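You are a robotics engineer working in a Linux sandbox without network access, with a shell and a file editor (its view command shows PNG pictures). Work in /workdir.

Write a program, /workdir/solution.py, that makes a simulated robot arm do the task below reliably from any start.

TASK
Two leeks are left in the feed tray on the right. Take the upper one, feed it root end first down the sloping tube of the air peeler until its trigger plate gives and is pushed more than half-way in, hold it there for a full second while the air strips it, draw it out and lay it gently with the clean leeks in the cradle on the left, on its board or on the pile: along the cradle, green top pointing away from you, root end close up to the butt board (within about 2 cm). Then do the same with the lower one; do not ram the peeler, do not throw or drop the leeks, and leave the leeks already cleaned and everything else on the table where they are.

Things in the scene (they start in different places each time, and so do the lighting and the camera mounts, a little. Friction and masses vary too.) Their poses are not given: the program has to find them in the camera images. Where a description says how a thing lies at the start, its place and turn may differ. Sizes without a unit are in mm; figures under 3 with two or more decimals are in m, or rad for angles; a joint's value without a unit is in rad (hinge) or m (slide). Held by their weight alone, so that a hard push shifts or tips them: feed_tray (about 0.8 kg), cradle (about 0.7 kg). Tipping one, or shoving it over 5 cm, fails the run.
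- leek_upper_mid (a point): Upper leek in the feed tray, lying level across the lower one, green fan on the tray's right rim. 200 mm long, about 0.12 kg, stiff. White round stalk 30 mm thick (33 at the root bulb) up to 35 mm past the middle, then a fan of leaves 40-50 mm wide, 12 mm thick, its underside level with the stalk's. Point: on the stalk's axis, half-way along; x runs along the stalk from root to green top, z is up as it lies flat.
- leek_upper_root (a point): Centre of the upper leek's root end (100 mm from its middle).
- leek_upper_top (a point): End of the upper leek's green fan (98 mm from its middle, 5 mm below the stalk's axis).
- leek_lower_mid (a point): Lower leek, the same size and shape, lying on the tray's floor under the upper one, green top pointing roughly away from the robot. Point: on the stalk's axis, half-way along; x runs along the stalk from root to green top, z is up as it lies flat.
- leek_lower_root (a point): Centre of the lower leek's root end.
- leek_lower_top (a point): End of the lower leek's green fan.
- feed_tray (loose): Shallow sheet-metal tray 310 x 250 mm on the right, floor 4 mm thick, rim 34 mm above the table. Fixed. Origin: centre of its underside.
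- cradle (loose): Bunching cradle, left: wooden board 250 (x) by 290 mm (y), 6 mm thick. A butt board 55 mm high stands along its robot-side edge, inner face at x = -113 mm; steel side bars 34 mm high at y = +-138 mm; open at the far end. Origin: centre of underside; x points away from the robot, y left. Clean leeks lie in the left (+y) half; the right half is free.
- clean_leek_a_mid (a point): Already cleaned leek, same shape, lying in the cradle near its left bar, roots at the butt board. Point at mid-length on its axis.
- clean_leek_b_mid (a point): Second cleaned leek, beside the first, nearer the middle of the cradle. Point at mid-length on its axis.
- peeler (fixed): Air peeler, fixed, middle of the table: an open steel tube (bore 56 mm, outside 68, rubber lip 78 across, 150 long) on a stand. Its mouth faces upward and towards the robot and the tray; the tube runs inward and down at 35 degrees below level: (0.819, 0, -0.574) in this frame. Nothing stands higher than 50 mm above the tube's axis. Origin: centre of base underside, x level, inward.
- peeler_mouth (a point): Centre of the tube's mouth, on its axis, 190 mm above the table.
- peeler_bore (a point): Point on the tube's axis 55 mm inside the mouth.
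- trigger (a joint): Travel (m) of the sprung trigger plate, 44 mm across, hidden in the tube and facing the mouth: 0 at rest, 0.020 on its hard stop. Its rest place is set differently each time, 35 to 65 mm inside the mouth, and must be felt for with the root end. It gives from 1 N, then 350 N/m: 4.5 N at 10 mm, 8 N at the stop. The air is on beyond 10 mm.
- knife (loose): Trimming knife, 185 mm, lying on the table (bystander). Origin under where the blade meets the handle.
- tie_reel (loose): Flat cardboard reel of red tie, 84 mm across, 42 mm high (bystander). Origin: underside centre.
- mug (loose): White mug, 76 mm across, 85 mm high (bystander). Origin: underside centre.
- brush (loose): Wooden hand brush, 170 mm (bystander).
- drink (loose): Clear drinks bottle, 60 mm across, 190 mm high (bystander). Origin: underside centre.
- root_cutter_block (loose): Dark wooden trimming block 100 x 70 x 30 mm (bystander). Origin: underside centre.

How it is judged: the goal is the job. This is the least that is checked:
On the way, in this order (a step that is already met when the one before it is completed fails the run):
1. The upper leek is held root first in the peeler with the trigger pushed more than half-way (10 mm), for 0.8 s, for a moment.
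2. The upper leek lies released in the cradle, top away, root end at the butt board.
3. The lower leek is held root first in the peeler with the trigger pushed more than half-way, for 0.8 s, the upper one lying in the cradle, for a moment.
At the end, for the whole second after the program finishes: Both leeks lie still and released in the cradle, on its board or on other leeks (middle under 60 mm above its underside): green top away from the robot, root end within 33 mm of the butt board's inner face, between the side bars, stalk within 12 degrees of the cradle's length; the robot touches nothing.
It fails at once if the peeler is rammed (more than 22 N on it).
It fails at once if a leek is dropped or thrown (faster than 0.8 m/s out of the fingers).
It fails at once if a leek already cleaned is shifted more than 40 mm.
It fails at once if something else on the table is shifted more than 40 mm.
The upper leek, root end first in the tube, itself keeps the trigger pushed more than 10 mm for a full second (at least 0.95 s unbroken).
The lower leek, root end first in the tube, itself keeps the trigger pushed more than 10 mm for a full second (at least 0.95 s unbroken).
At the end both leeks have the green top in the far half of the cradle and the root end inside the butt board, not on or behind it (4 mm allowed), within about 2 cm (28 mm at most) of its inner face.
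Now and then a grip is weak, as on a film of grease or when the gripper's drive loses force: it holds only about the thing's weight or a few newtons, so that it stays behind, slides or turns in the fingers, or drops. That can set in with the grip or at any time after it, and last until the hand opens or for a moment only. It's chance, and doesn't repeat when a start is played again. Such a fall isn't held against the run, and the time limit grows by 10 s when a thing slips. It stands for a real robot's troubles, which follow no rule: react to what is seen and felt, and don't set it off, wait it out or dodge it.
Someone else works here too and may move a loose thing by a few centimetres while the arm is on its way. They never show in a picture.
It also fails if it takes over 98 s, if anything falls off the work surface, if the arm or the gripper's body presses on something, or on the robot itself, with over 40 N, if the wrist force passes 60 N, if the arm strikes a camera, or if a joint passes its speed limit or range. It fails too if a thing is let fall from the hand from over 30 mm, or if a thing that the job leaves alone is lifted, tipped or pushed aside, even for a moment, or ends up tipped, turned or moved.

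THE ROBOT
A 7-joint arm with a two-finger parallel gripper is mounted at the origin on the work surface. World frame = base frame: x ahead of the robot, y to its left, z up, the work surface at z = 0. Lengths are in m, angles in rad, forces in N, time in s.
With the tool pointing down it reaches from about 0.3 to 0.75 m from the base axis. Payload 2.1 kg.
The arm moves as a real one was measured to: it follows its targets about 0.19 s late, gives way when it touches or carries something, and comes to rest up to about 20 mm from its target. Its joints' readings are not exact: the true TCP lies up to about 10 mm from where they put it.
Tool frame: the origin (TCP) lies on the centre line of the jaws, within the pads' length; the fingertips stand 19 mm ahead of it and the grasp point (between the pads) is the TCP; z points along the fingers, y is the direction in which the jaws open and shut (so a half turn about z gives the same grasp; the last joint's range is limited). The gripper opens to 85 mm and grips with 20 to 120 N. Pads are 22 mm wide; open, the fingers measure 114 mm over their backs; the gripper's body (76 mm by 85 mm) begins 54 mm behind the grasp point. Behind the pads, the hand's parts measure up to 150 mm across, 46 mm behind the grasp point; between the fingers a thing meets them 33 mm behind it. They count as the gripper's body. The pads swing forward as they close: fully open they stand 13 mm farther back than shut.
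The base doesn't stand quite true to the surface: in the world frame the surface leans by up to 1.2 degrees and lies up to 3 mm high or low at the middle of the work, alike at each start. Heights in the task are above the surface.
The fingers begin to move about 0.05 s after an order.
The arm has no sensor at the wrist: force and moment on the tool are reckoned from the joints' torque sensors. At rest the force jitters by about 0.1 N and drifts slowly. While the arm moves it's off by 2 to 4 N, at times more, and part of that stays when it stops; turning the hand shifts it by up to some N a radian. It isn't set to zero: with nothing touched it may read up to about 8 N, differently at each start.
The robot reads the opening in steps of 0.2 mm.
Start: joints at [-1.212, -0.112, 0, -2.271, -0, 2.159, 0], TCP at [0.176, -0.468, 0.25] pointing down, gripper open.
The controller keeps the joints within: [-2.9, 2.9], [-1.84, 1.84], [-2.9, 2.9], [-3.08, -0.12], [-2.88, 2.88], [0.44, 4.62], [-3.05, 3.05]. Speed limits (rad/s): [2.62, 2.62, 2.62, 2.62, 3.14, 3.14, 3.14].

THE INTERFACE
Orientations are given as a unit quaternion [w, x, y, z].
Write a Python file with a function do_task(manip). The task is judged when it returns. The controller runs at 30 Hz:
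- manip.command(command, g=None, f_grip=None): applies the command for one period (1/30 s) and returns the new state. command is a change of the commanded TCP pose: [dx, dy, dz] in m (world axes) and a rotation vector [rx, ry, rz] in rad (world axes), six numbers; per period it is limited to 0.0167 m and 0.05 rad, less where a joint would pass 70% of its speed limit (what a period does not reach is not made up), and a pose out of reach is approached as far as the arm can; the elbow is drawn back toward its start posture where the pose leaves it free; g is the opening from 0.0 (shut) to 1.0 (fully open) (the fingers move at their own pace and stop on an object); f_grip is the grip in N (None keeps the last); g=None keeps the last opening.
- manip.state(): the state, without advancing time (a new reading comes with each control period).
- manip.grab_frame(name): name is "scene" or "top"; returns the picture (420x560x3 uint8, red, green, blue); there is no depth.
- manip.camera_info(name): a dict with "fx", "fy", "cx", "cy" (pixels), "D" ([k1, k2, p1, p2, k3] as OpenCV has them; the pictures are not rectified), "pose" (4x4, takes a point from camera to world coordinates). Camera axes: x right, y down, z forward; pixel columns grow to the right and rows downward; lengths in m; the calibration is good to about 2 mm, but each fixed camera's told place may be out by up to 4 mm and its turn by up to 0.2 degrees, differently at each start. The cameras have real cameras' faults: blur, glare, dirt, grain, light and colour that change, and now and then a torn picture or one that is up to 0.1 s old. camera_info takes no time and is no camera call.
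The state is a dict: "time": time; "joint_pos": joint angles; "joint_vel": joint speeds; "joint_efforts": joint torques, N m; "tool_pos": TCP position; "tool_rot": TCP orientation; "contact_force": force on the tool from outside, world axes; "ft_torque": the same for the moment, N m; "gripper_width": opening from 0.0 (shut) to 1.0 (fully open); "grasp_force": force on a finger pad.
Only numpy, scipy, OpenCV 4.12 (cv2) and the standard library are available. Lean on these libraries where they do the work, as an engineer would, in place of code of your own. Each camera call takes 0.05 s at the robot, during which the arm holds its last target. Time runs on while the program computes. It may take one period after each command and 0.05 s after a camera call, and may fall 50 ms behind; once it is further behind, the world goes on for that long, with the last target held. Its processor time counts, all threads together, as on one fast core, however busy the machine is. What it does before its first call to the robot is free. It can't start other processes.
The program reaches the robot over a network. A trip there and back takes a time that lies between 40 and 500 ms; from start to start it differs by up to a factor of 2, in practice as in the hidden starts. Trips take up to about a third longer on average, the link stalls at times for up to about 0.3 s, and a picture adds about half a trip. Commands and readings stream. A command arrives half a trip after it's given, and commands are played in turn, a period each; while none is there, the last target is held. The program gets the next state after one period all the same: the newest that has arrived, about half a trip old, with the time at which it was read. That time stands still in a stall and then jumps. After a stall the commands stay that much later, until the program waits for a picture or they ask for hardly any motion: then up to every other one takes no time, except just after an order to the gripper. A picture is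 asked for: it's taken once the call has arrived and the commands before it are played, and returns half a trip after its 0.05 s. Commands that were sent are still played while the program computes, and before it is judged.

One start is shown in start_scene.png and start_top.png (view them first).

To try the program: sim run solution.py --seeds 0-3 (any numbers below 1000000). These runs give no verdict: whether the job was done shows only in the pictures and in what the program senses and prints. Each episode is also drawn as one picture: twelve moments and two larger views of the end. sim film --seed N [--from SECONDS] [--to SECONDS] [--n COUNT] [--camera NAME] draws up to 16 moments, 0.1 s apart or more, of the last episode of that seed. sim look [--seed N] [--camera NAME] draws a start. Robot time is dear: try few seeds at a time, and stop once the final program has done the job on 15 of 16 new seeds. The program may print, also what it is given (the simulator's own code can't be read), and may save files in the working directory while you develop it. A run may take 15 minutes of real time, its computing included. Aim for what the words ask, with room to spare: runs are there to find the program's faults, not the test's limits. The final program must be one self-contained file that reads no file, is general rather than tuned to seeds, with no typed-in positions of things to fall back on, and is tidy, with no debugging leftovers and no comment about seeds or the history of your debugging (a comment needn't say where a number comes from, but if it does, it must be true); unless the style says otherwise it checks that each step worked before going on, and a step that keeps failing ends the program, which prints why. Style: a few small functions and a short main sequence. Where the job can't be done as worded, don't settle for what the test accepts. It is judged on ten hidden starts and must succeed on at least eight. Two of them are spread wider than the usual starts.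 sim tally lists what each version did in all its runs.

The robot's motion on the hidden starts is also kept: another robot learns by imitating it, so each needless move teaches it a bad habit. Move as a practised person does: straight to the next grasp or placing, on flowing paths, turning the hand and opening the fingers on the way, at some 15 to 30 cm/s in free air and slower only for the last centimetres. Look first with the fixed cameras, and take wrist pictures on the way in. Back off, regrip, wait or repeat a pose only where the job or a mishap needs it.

View /workdir/start_scene.png

View /workdir/start_top.png

```bash
cd /workdir; ls -la; sim --help; sim run --help; sim look --help; sim film --help; nproc; python3 -V
```

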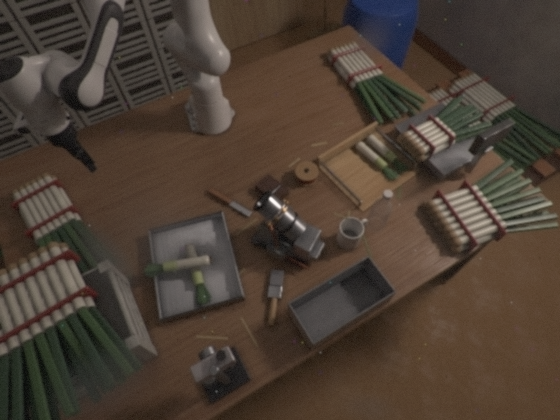

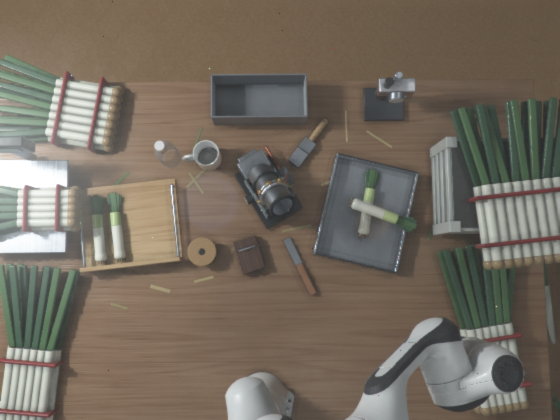

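```text
total 612
drwxr-xr-x  3 agent agent   4096 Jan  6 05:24 .
drwxr-xr-x 23 root  root    4096 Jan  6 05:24 ..
drwxr-xr-x  2 agent agent   4096 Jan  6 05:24 pics
-rw-r--r--  1 agent agent 342888 Jan  1  1970 start_scene.png
-rw-r--r--  1 agent agent 269496 Jan  1  1970 start_top.png
usage: sim [-h] {run,look,film,tally} ...

positional arguments:
  {run,look,film,tally}

options:
  -h, --help            show this help message and exit
usage: sim run [-h] [--seeds SEEDS] [--film] program

positional arguments:
  program

options:
  -h, --help     show this help message and exit
  --seeds SEEDS
  --film
usage: sim look [-h] [--seed SEED] [--camera CAMERA]

options:
  -h, --help       show this help message and exit
  --seed SEED
  --camera CAMERA
usage: sim film [-h] [--seed SEED] [--from START] [--to STOP] [--n N]
                [--camera CAMERA]

options:
  -h, --help       show this help message and exit
  --seed SEED
  --from START
  --to STOP
  --n N
  --camera CAMERA
4
Python 3.13.15
```

```bash
cd /workdir; for s in 0 1 2 3; do sim look --seed $s; done; ls -la pics; python3 -c "
import cv2
for n in ['top','scene']:
    im=cv2.imread(f'start_{n}.png'); cv2.imwrite(f'/tmp/{n}.png',cv2.resize(im,None,fx=3,fy=3,interpolation=cv2.INTER_CUBIC))
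"; pip list 2>/dev/null
```

View /tmp/top.png

View /tmp/scene.png

```text
picture: /workdir/pics/look_1.png
picture: /workdir/pics/look_2.png
picture: /workdir/pics/look_3.png
picture: /workdir/pics/look_4.png
total 1364
drwxr-xr-x 2 agent agent   4096 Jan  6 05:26 .
drwxr-xr-x 3 agent agent   4096 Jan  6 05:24 ..
-rw-r--r-- 1 agent agent 349832 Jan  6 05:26 look_1.png
-rw-r--r-- 1 agent agent 338103 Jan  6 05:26 look_2.png
-rw-r--r-- 1 agent agent 347893 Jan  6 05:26 look_3.png
-rw-r--r-- 1 agent agent 345251 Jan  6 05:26 look_4.png
```

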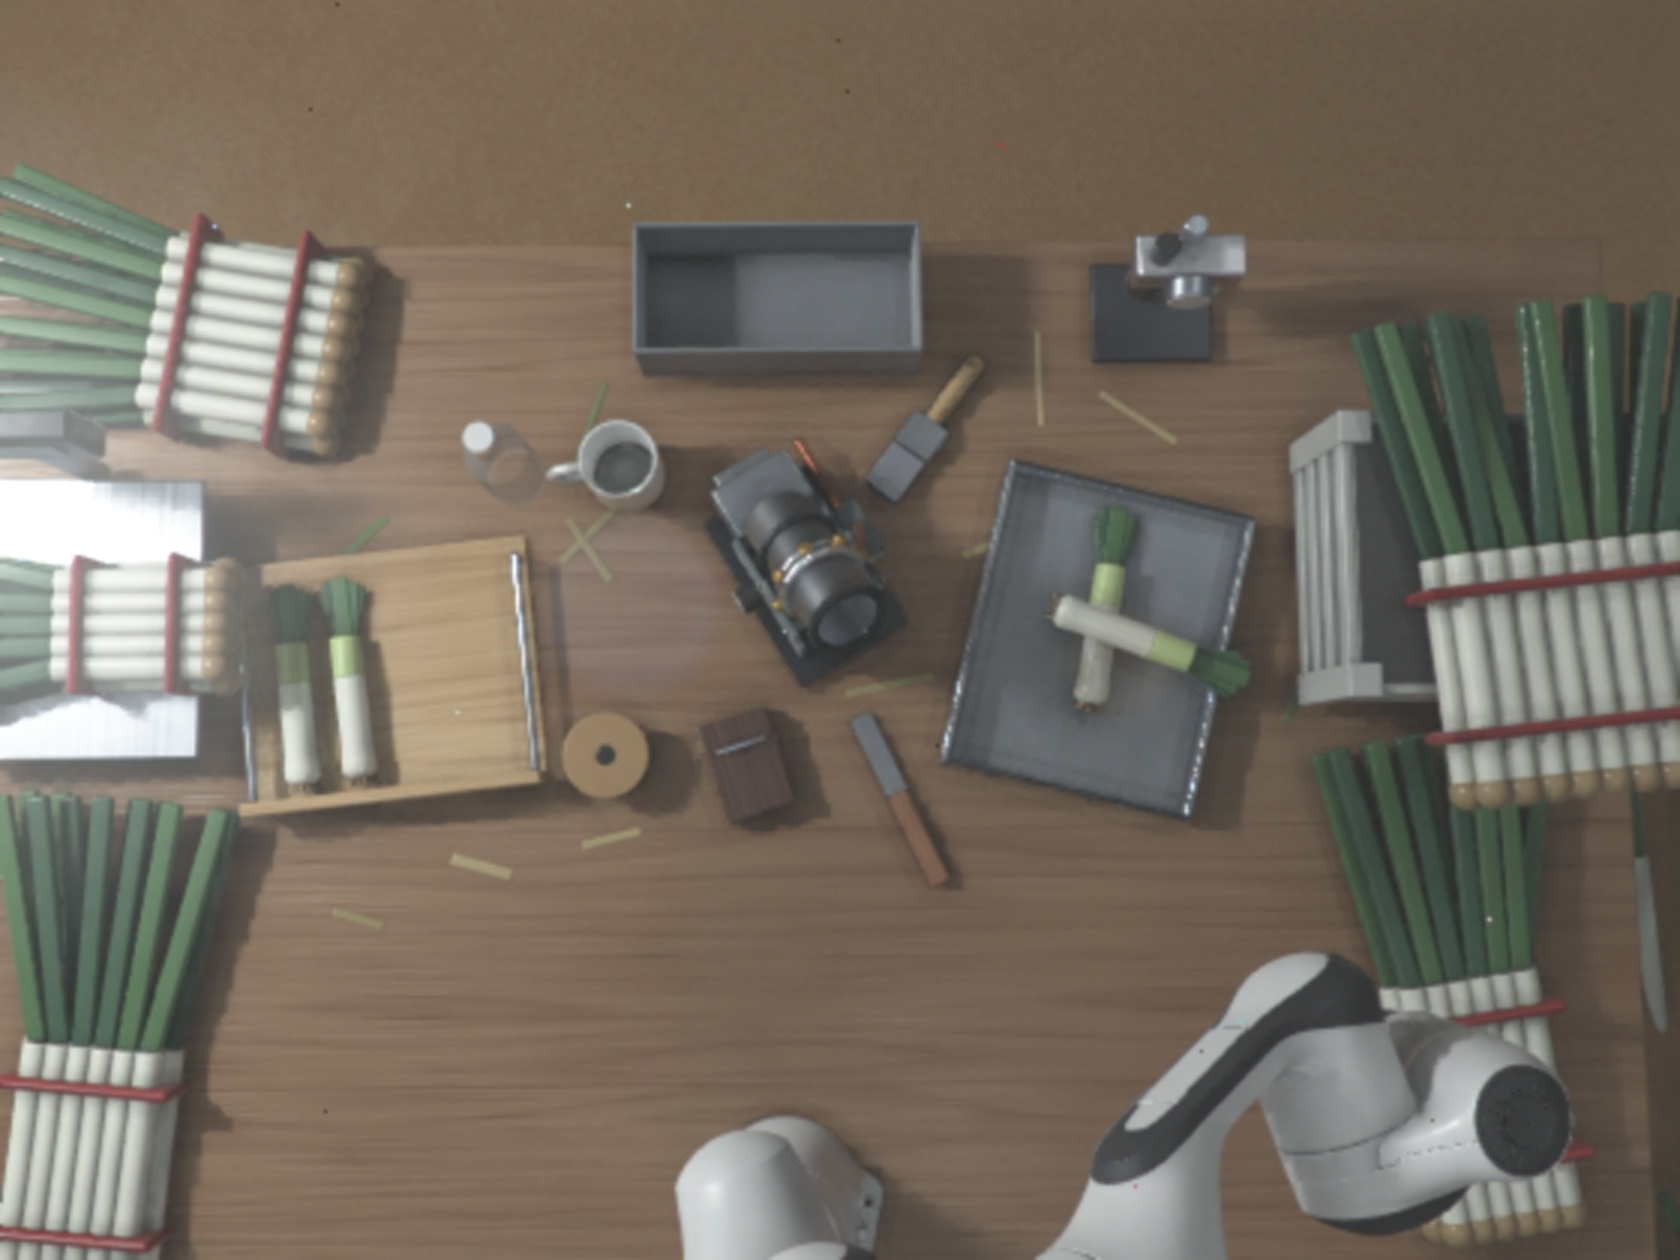

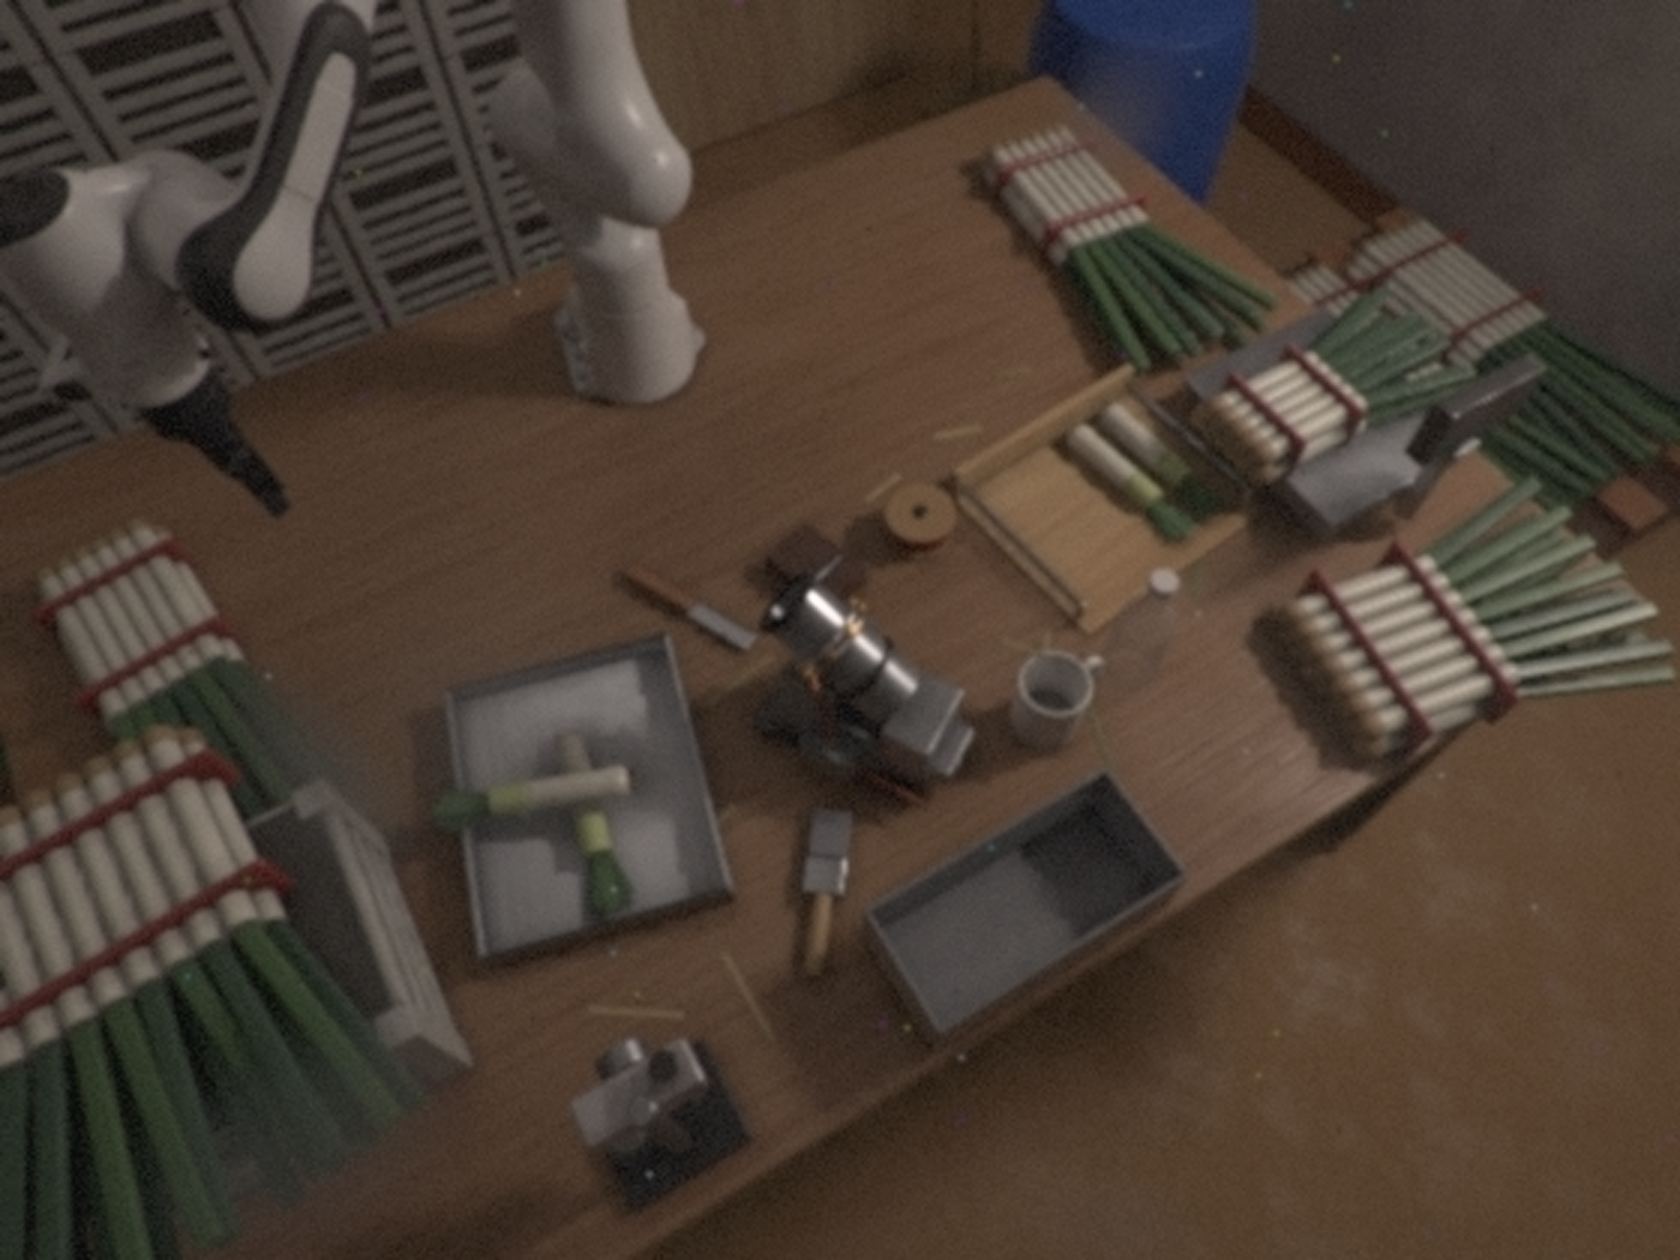

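```bash
cd /workdir; mkdir -p data dev; cat > dev/cap.py <<'E'
import numpy as np, pickle, os, time
def do_task(manip):
    d={'info':{n:manip.camera_info(n) for n in ('top','scene')},'frames':[], 'st':[manip.state()]}
    for i in range(2):
        for n in ('top','scene'):
            d['frames'].append((n,manip.grab_frame(n))); d['st'].append(manip.state())
    k=len([f for f in os.listdir('/workdir/data') if f.startswith('cap')])
    name=f'/workdir/data/cap_{k:02d}_{abs(hash(str(d["info"]["top"]["pose"])))%10000}.pkl'
    pickle.dump(d,open(name,'wb'))
    print(name); print(d['info']); print(d['st'][0]); print([s['time'] for s in d['st']])
E
time sim run dev/cap.py --seeds 0-1; ls data pics
```

```text
seed 0: ran (2.18 s)
  peaks (forces smoothed over 0.04 s; joint_speed as a share of its limit): {'wrist_N': 0.04, 'joint_speed': 0.0}
  printed:
    /workdir/data/cap_01_4088.pkl
    {'top': {'fx': 536.5733333333334, 'fy': 536.445, 'cx': 274.6116666666667, 'cy': 212.055, 'D': array([0., 0., 0., 0., 0.]), 'pose': array([[-0.00595656, -0.99449408,  0.10462332,  0.39585166],
           [-0.99992641,  0.00481775, -0.01113419, -0.02609835],
           [ 0.01056883, -0.10468195, -0.99444959,  1.60636772],
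           [ 0.        ,  0.        ,  0.        ,  1.        ]])}, 'scene': {'fx': 376.075, 'fy': 375.90000000000003, 'cx': 280.375, 'cy': 209.85, 'D': array([-0.028 ,  0.0185,  0.    ,  0.    ,  0.    ]), 'pose': array([[ 0.43590027,  0.78722757, -0.43619227,  1.0495141 ],
           [ 0.89998828, -0.38314985,  0.2078877 , -0.27119164],
           [-0.00347208, -0.48318623, -0.87551071,  1.14691815],
           [ 0.        ,  0.        ,  0.        ,  1.        ]])}}
    {'time': 0.0, 'joint_pos': array([-1.21201355e+00, -1.07374233e-01,  2.60796293e-05, -2.27055100e+00,
            2.65334587e-08,  2.15916693e+00,  2.55517195e-05]), 'joint_vel': array([-0.00080591, -0.00055398, -0.0004924 , -0.00047218,  0.00039436,
            0.00123243,  0.0016097 ]), 'joint_efforts': array([ -1.02207713, -29.00619061,  -1.10611842,  24.5232824 ,
             0.46263142,   2.92989294,   0.05921612]), 'tool_pos': array([ 0.17548994, -0.4679197 ,  0.2483123 ]), 'tool_rot': array([-0.0011408 ,  0.82192751, -0.56958857, -0.00164872]), 'contact_force': array([ 1.39120466,  1.4467954 , -2.34510455]), 'ft_torque': array([ 0.22691932, -0.11942525,  0.06018413]), 'grasp_force': 0.0, 'gripper_width': 1.0007259953161591}
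    [0.0, 0.1583, 0.3833, 0.5833, 0.8083]
seed 1: ran (1.92 s)
  peaks (forces smoothed over 0.04 s; joint_speed as a share of its limit): {'wrist_N': 0.04, 'joint_speed': 0.0}
  printed:
    /workdir/data/cap_00_9819.pkl
    {'top': {'fx': 536.5733333333334, 'fy': 536.445, 'cx': 274.6116666666667, 'cy': 212.055, 'D': array([0., 0., 0., 0., 0.]), 'pose': array([[-0.02017336, -0.99355747,  0.1115195 ,  0.38069098],
           [-0.99977462,  0.01930916, -0.008824  , -0.01607068],
           [ 0.0066138 , -0.11167238, -0.99372307,  1.62883689],
           [ 0.        ,  0.        ,  0.        ,  1.        ]])}, 'scene': {'fx': 376.075, 'fy': 375.90000000000003, 'cx': 280.375, 'cy': 209.85, 'D': array([-0.028 ,  0.0185,  0.    ,  0.    ,  0.    ]), 'pose': array([[ 4.73451263e-01,  7.59883441e-01, -4.45444786e-01,
             1.05164890e+00],
           [ 8.80820011e-01, -4.08388002e-01,  2.39531519e-01,
            -2.93528149e-01],
           [ 1.01729129e-04, -5.05763181e-01, -8.62672356e-01,
             1.11067701e+00],
           [ 0.00000000e+00,  0.00000000e+00,  0.00000000e+00,
             1.00000000e+00]])}}
    {'time': 0.0, 'joint_pos': array([-1.21199710e+00, -1.07359154e-01,  3.13267667e-06, -2.27056738e+00,
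            4.67466476e-06,  2.15921045e+00, -6.97136244e-06]), 'joint_vel': array([-0.00069758, -0.00027887,  0.00092093,  0.00016868,  0.00048734,
            0.00067014,  0.00182193]), 'joint_efforts': array([ 4.21711421e-01, -2.81649089e+01,  3.30517378e-01,  2.28320784e+01,
            6.98100624e-01,  2.28736229e+00, -2.46144118e-02]), 'tool_pos': array([ 0.1754891 , -0.46792368,  0.24830115]), 'tool_rot': array([-0.00113999,  0.82193424, -0.56957889, -0.00164194]), 'contact_force': array([-0.12356522, -2.25417777, -0.62832275]), 'ft_torque': array([-0.00836064,  0.00129187, -0.01903716]), 'grasp_force': 0.0, 'gripper_width': 1.0007259953161591}
    [0.0, 0.1167, 0.2583, 0.425, 0.575]
2 run
data:
cap_00_9819.pkl
cap_01_4088.pkl

pics:
look_1.png
look_2.png
look_3.png
look_4.png

real	0m4.246s
user	0m0.024s
sys	0m0.004s
```

```bash
cd /workdir; mv data/cap_01_4088.pkl data/c0.pkl; mv data/cap_00_9819.pkl data/c1.pkl
cat > dev/cap.py <<'E'
import numpy as np, pickle
def do_task(manip):
    d={'info':{n:manip.camera_info(n) for n in ('top','scene')},'frames':[]}
    for i in range(2):
        for n in ('top','scene'):
            d['frames'].append((n,manip.grab_frame(n)))
    name=f'/workdir/data/cap_{int(d["info"]["top"]["pose"][0,3]*1e8)}.pkl'
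    pickle.dump(d,open(name,'wb'))
    print(name)
E
sim run dev/cap.py --seeds 2-23 > /tmp/o.txt; python3 - <<'E'
import re,os
t=open('/tmp/o.txt').read()
for s,f in re.findall(r'seed (\d+):.*?(/workdir/data/\S+)',t,re.S): os.rename(f,f'/workdir/data/c{s}.pkl')
import pickle,cv2,numpy as np
ims=[pickle.load(open(f'/workdir/data/c{s}.pkl','rb'))['frames'][0][1][90:330,40:460,::-1] for s in range(24)]
for k in range(2):
    cv2.imwrite(f'/tmp/m{k}.png',cv2.resize(np.vstack([np.hstack(ims[12*k+3*i:12*k+3*i+3]) for i in range(4)]),None,fx=1.5,fy=1.5,interpolation=cv2.INTER_CUBIC))
E
ls data; tail -3 /tmp/o.txt
```

View /tmp/m0.png

View /tmp/m1.png

```text
c0.pkl
c1.pkl
c10.pkl
c11.pkl
c12.pkl
c13.pkl
c14.pkl
c15.pkl
c16.pkl
c17.pkl
c18.pkl
c19.pkl
c2.pkl
c20.pkl
c21.pkl
c22.pkl
c23.pkl
c3.pkl
c4.pkl
c5.pkl
c6.pkl
c7.pkl
c8.pkl
c9.pkl
  printed:
    /workdir/data/cap_40261893.pkl
22 run
```

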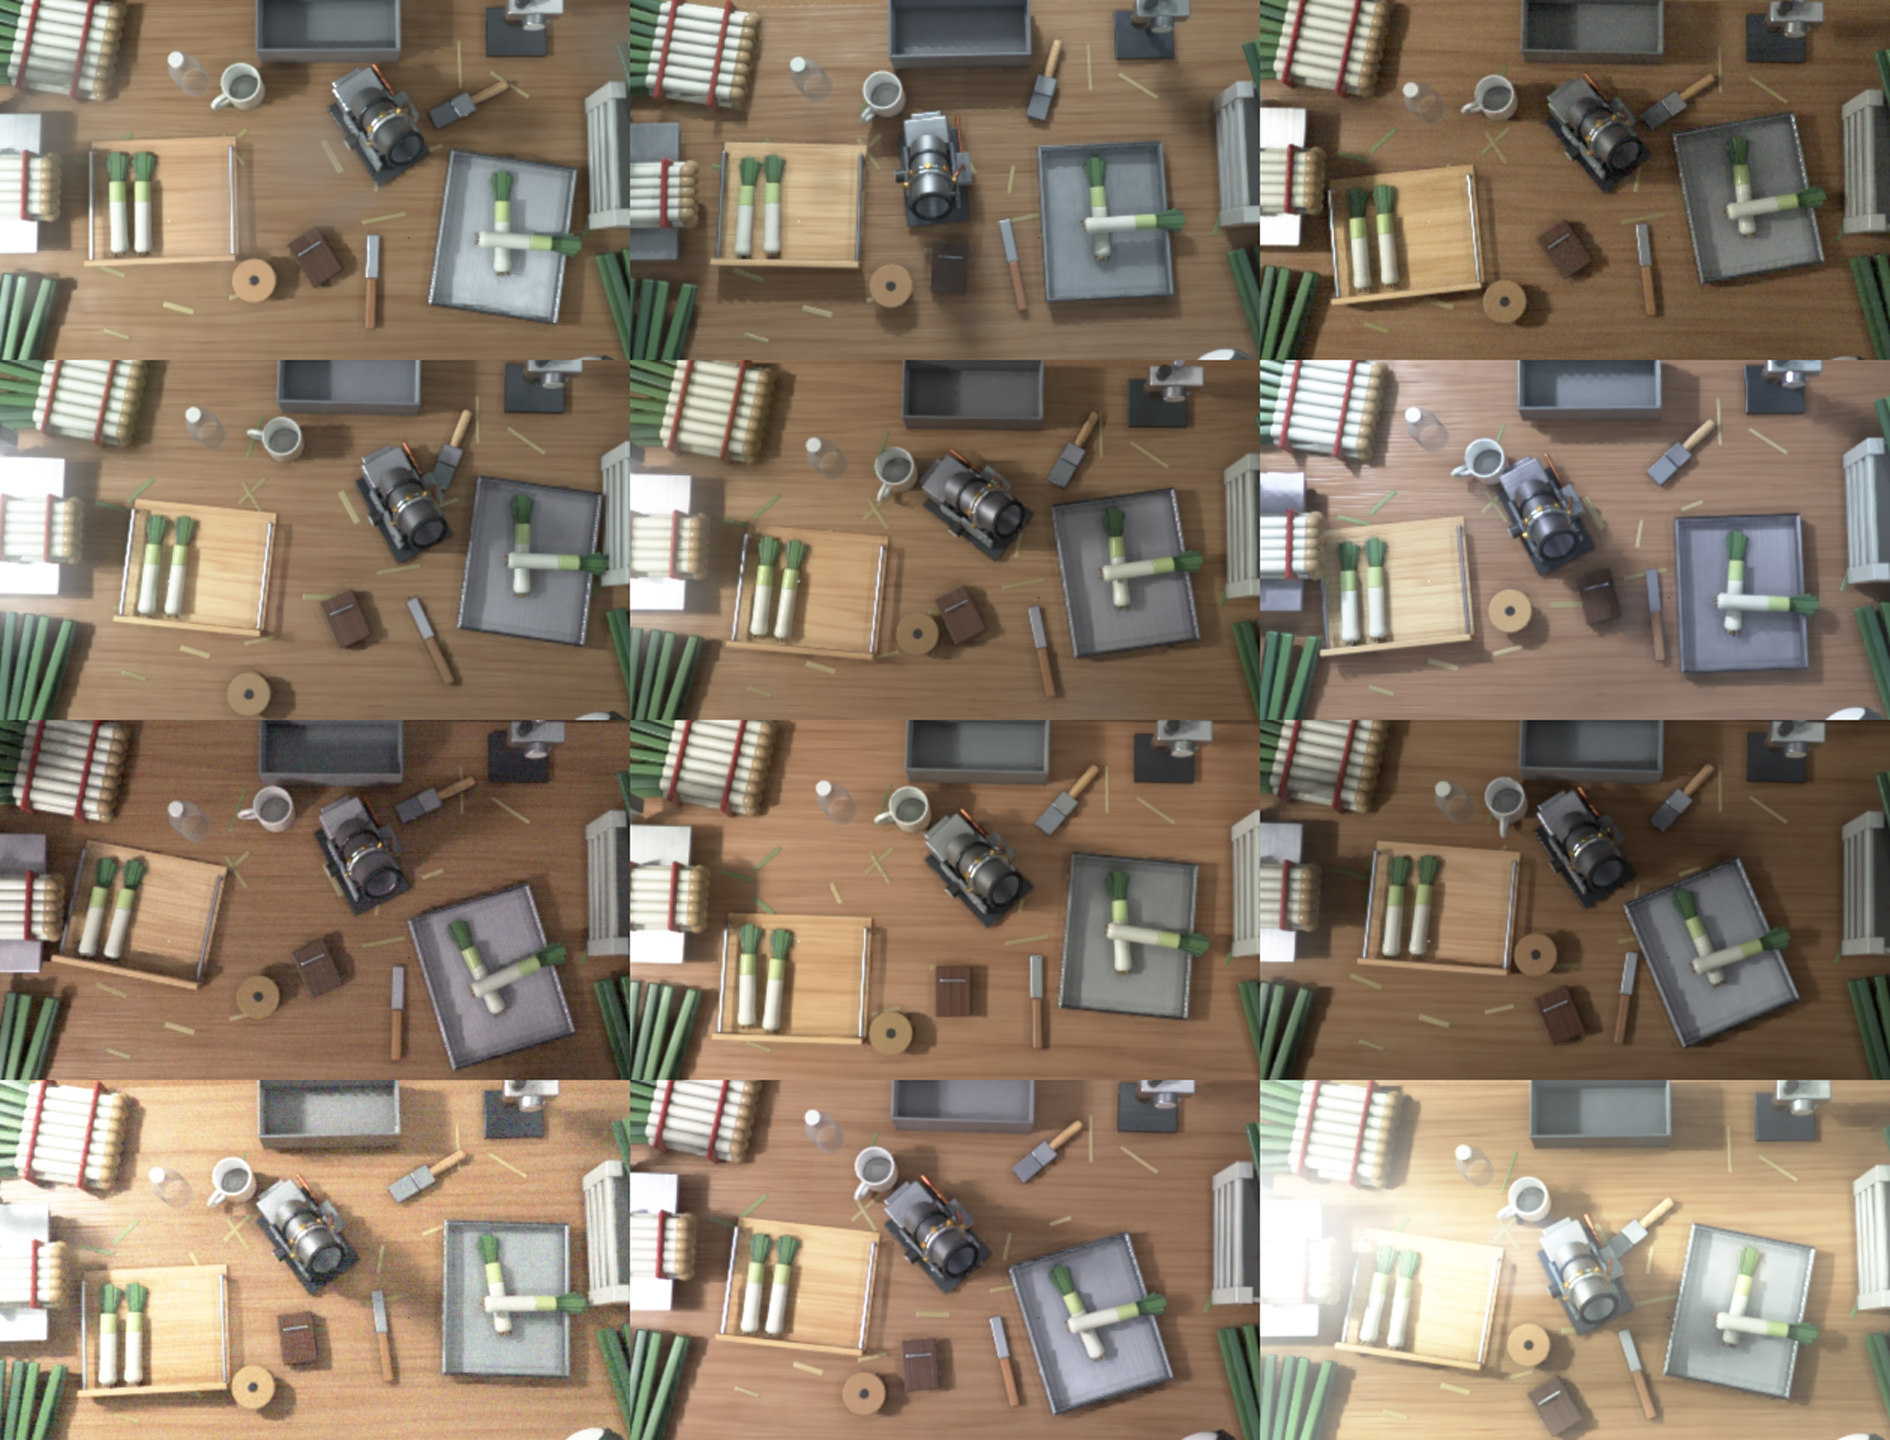

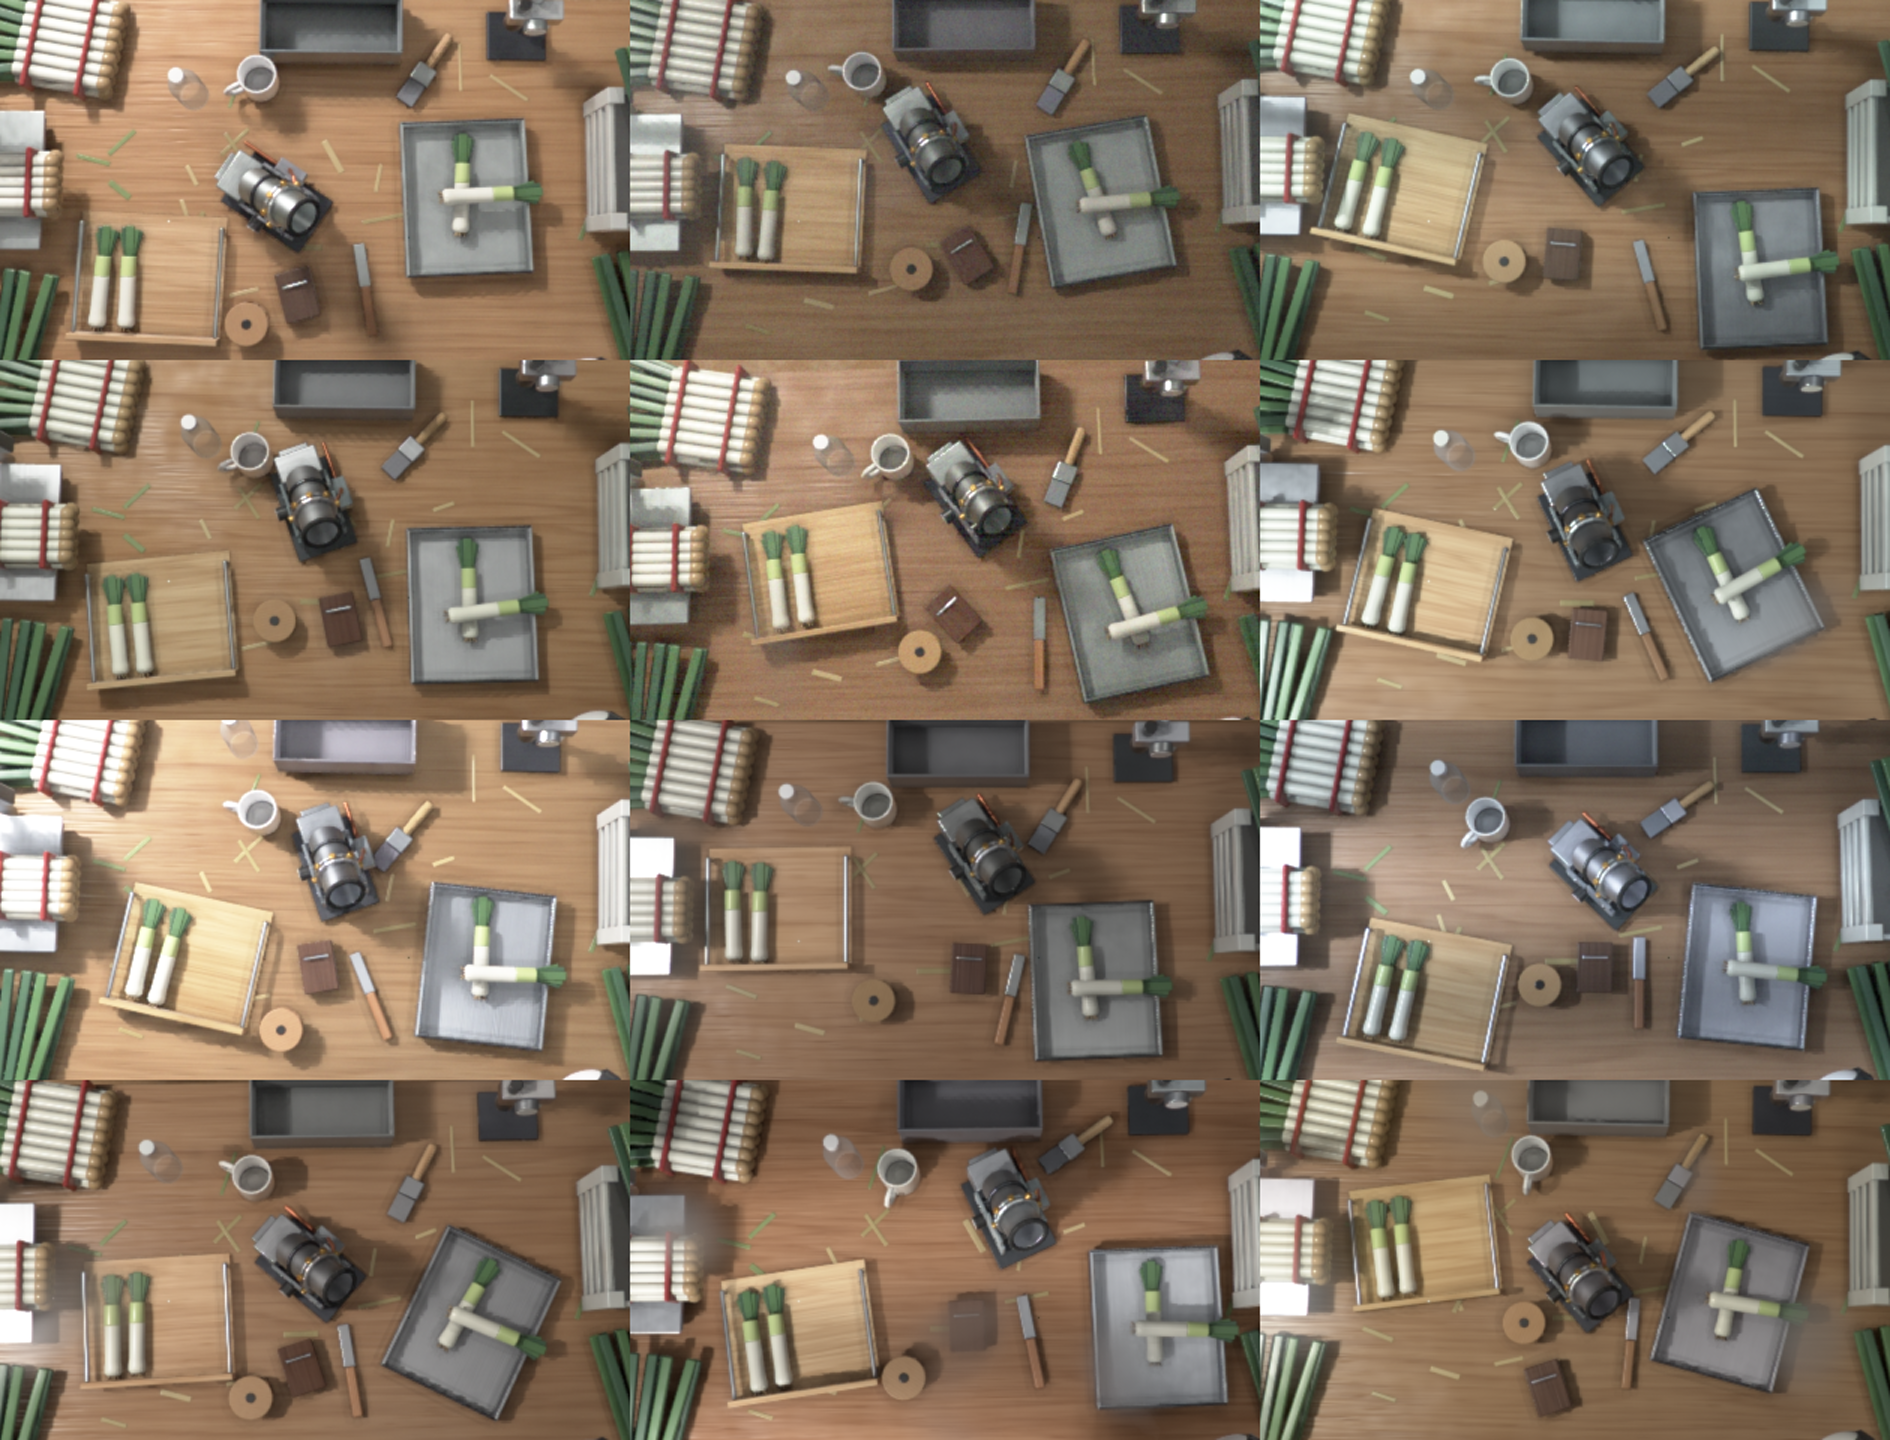

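```bash
cd /workdir; cat > dev/common.py <<'E'
import pickle,cv2,numpy as np
def load(s): return pickle.load(open(f'/workdir/data/c{s}.pkl','rb'))
def montage(ims,cols,name,scale=1):
    ims=list(ims)
    while len(ims)%cols: ims.append(np.zeros_like(ims[0]))
    m=np.vstack([np.hstack(ims[i:i+cols]) for i in range(0,len(ims),cols)])
    if scale!=1: m=cv2.resize(m,None,fx=scale,fy=scale,interpolation=cv2.INTER_CUBIC)
    if m.ndim==3: m=m[...,::-1]
    cv2.imwrite(name,m)
def proj(info,P):
    T=np.linalg.inv(info['pose']); P=np.asarray(P,float); c=P@T[:3,:3].T+T[:3,3]
    x=c[...,0]/c[...,2]; y=c[...,1]/c[...,2]; r=x*x+y*y; k=1+info['D'][0]*r+info['D'][1]*r*r
    return np.stack([info['fx']*x*k+info['cx'],info['fy']*y*k+info['cy']],-1)
def ortho(im,info,z,x0,x1,y0,y1,res):
    xs=np.arange(x1,x0,-res); ys=np.arange(y1,y0,-res)
    X,Y=np.meshgrid(xs,ys,indexing='ij'); uv=proj(info,np.stack([X,Y,0*X+z],-1)).astype(np.float32)
    return cv2.remap(im,uv[...,0],uv[...,1],cv2.INTER_CUBIC)
E
cd dev; python3 - <<'E'
from common import *
montage([load(s)['frames'][1][1][100:340,100:460] for s in range(12)],3,'/tmp/m0.png',1.7)
ims=[]
for s in range(12):
    d=load(s)
    for k,n in enumerate(('top','scene')):
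        im=(d['frames'][k][1].astype(np.float32)+d['frames'][k+2][1])/2
        o=ortho(im,d['info'][n],0.19,0.36,0.72,-0.2,0.12,0.001); o=o/np.percentile(o,98)*255
        ims.append(np.clip(o,0,255).astype(np.uint8))
montage(ims,6,'/tmp/m1.png')
E
```

View /tmp/m0.png

View /tmp/m1.png

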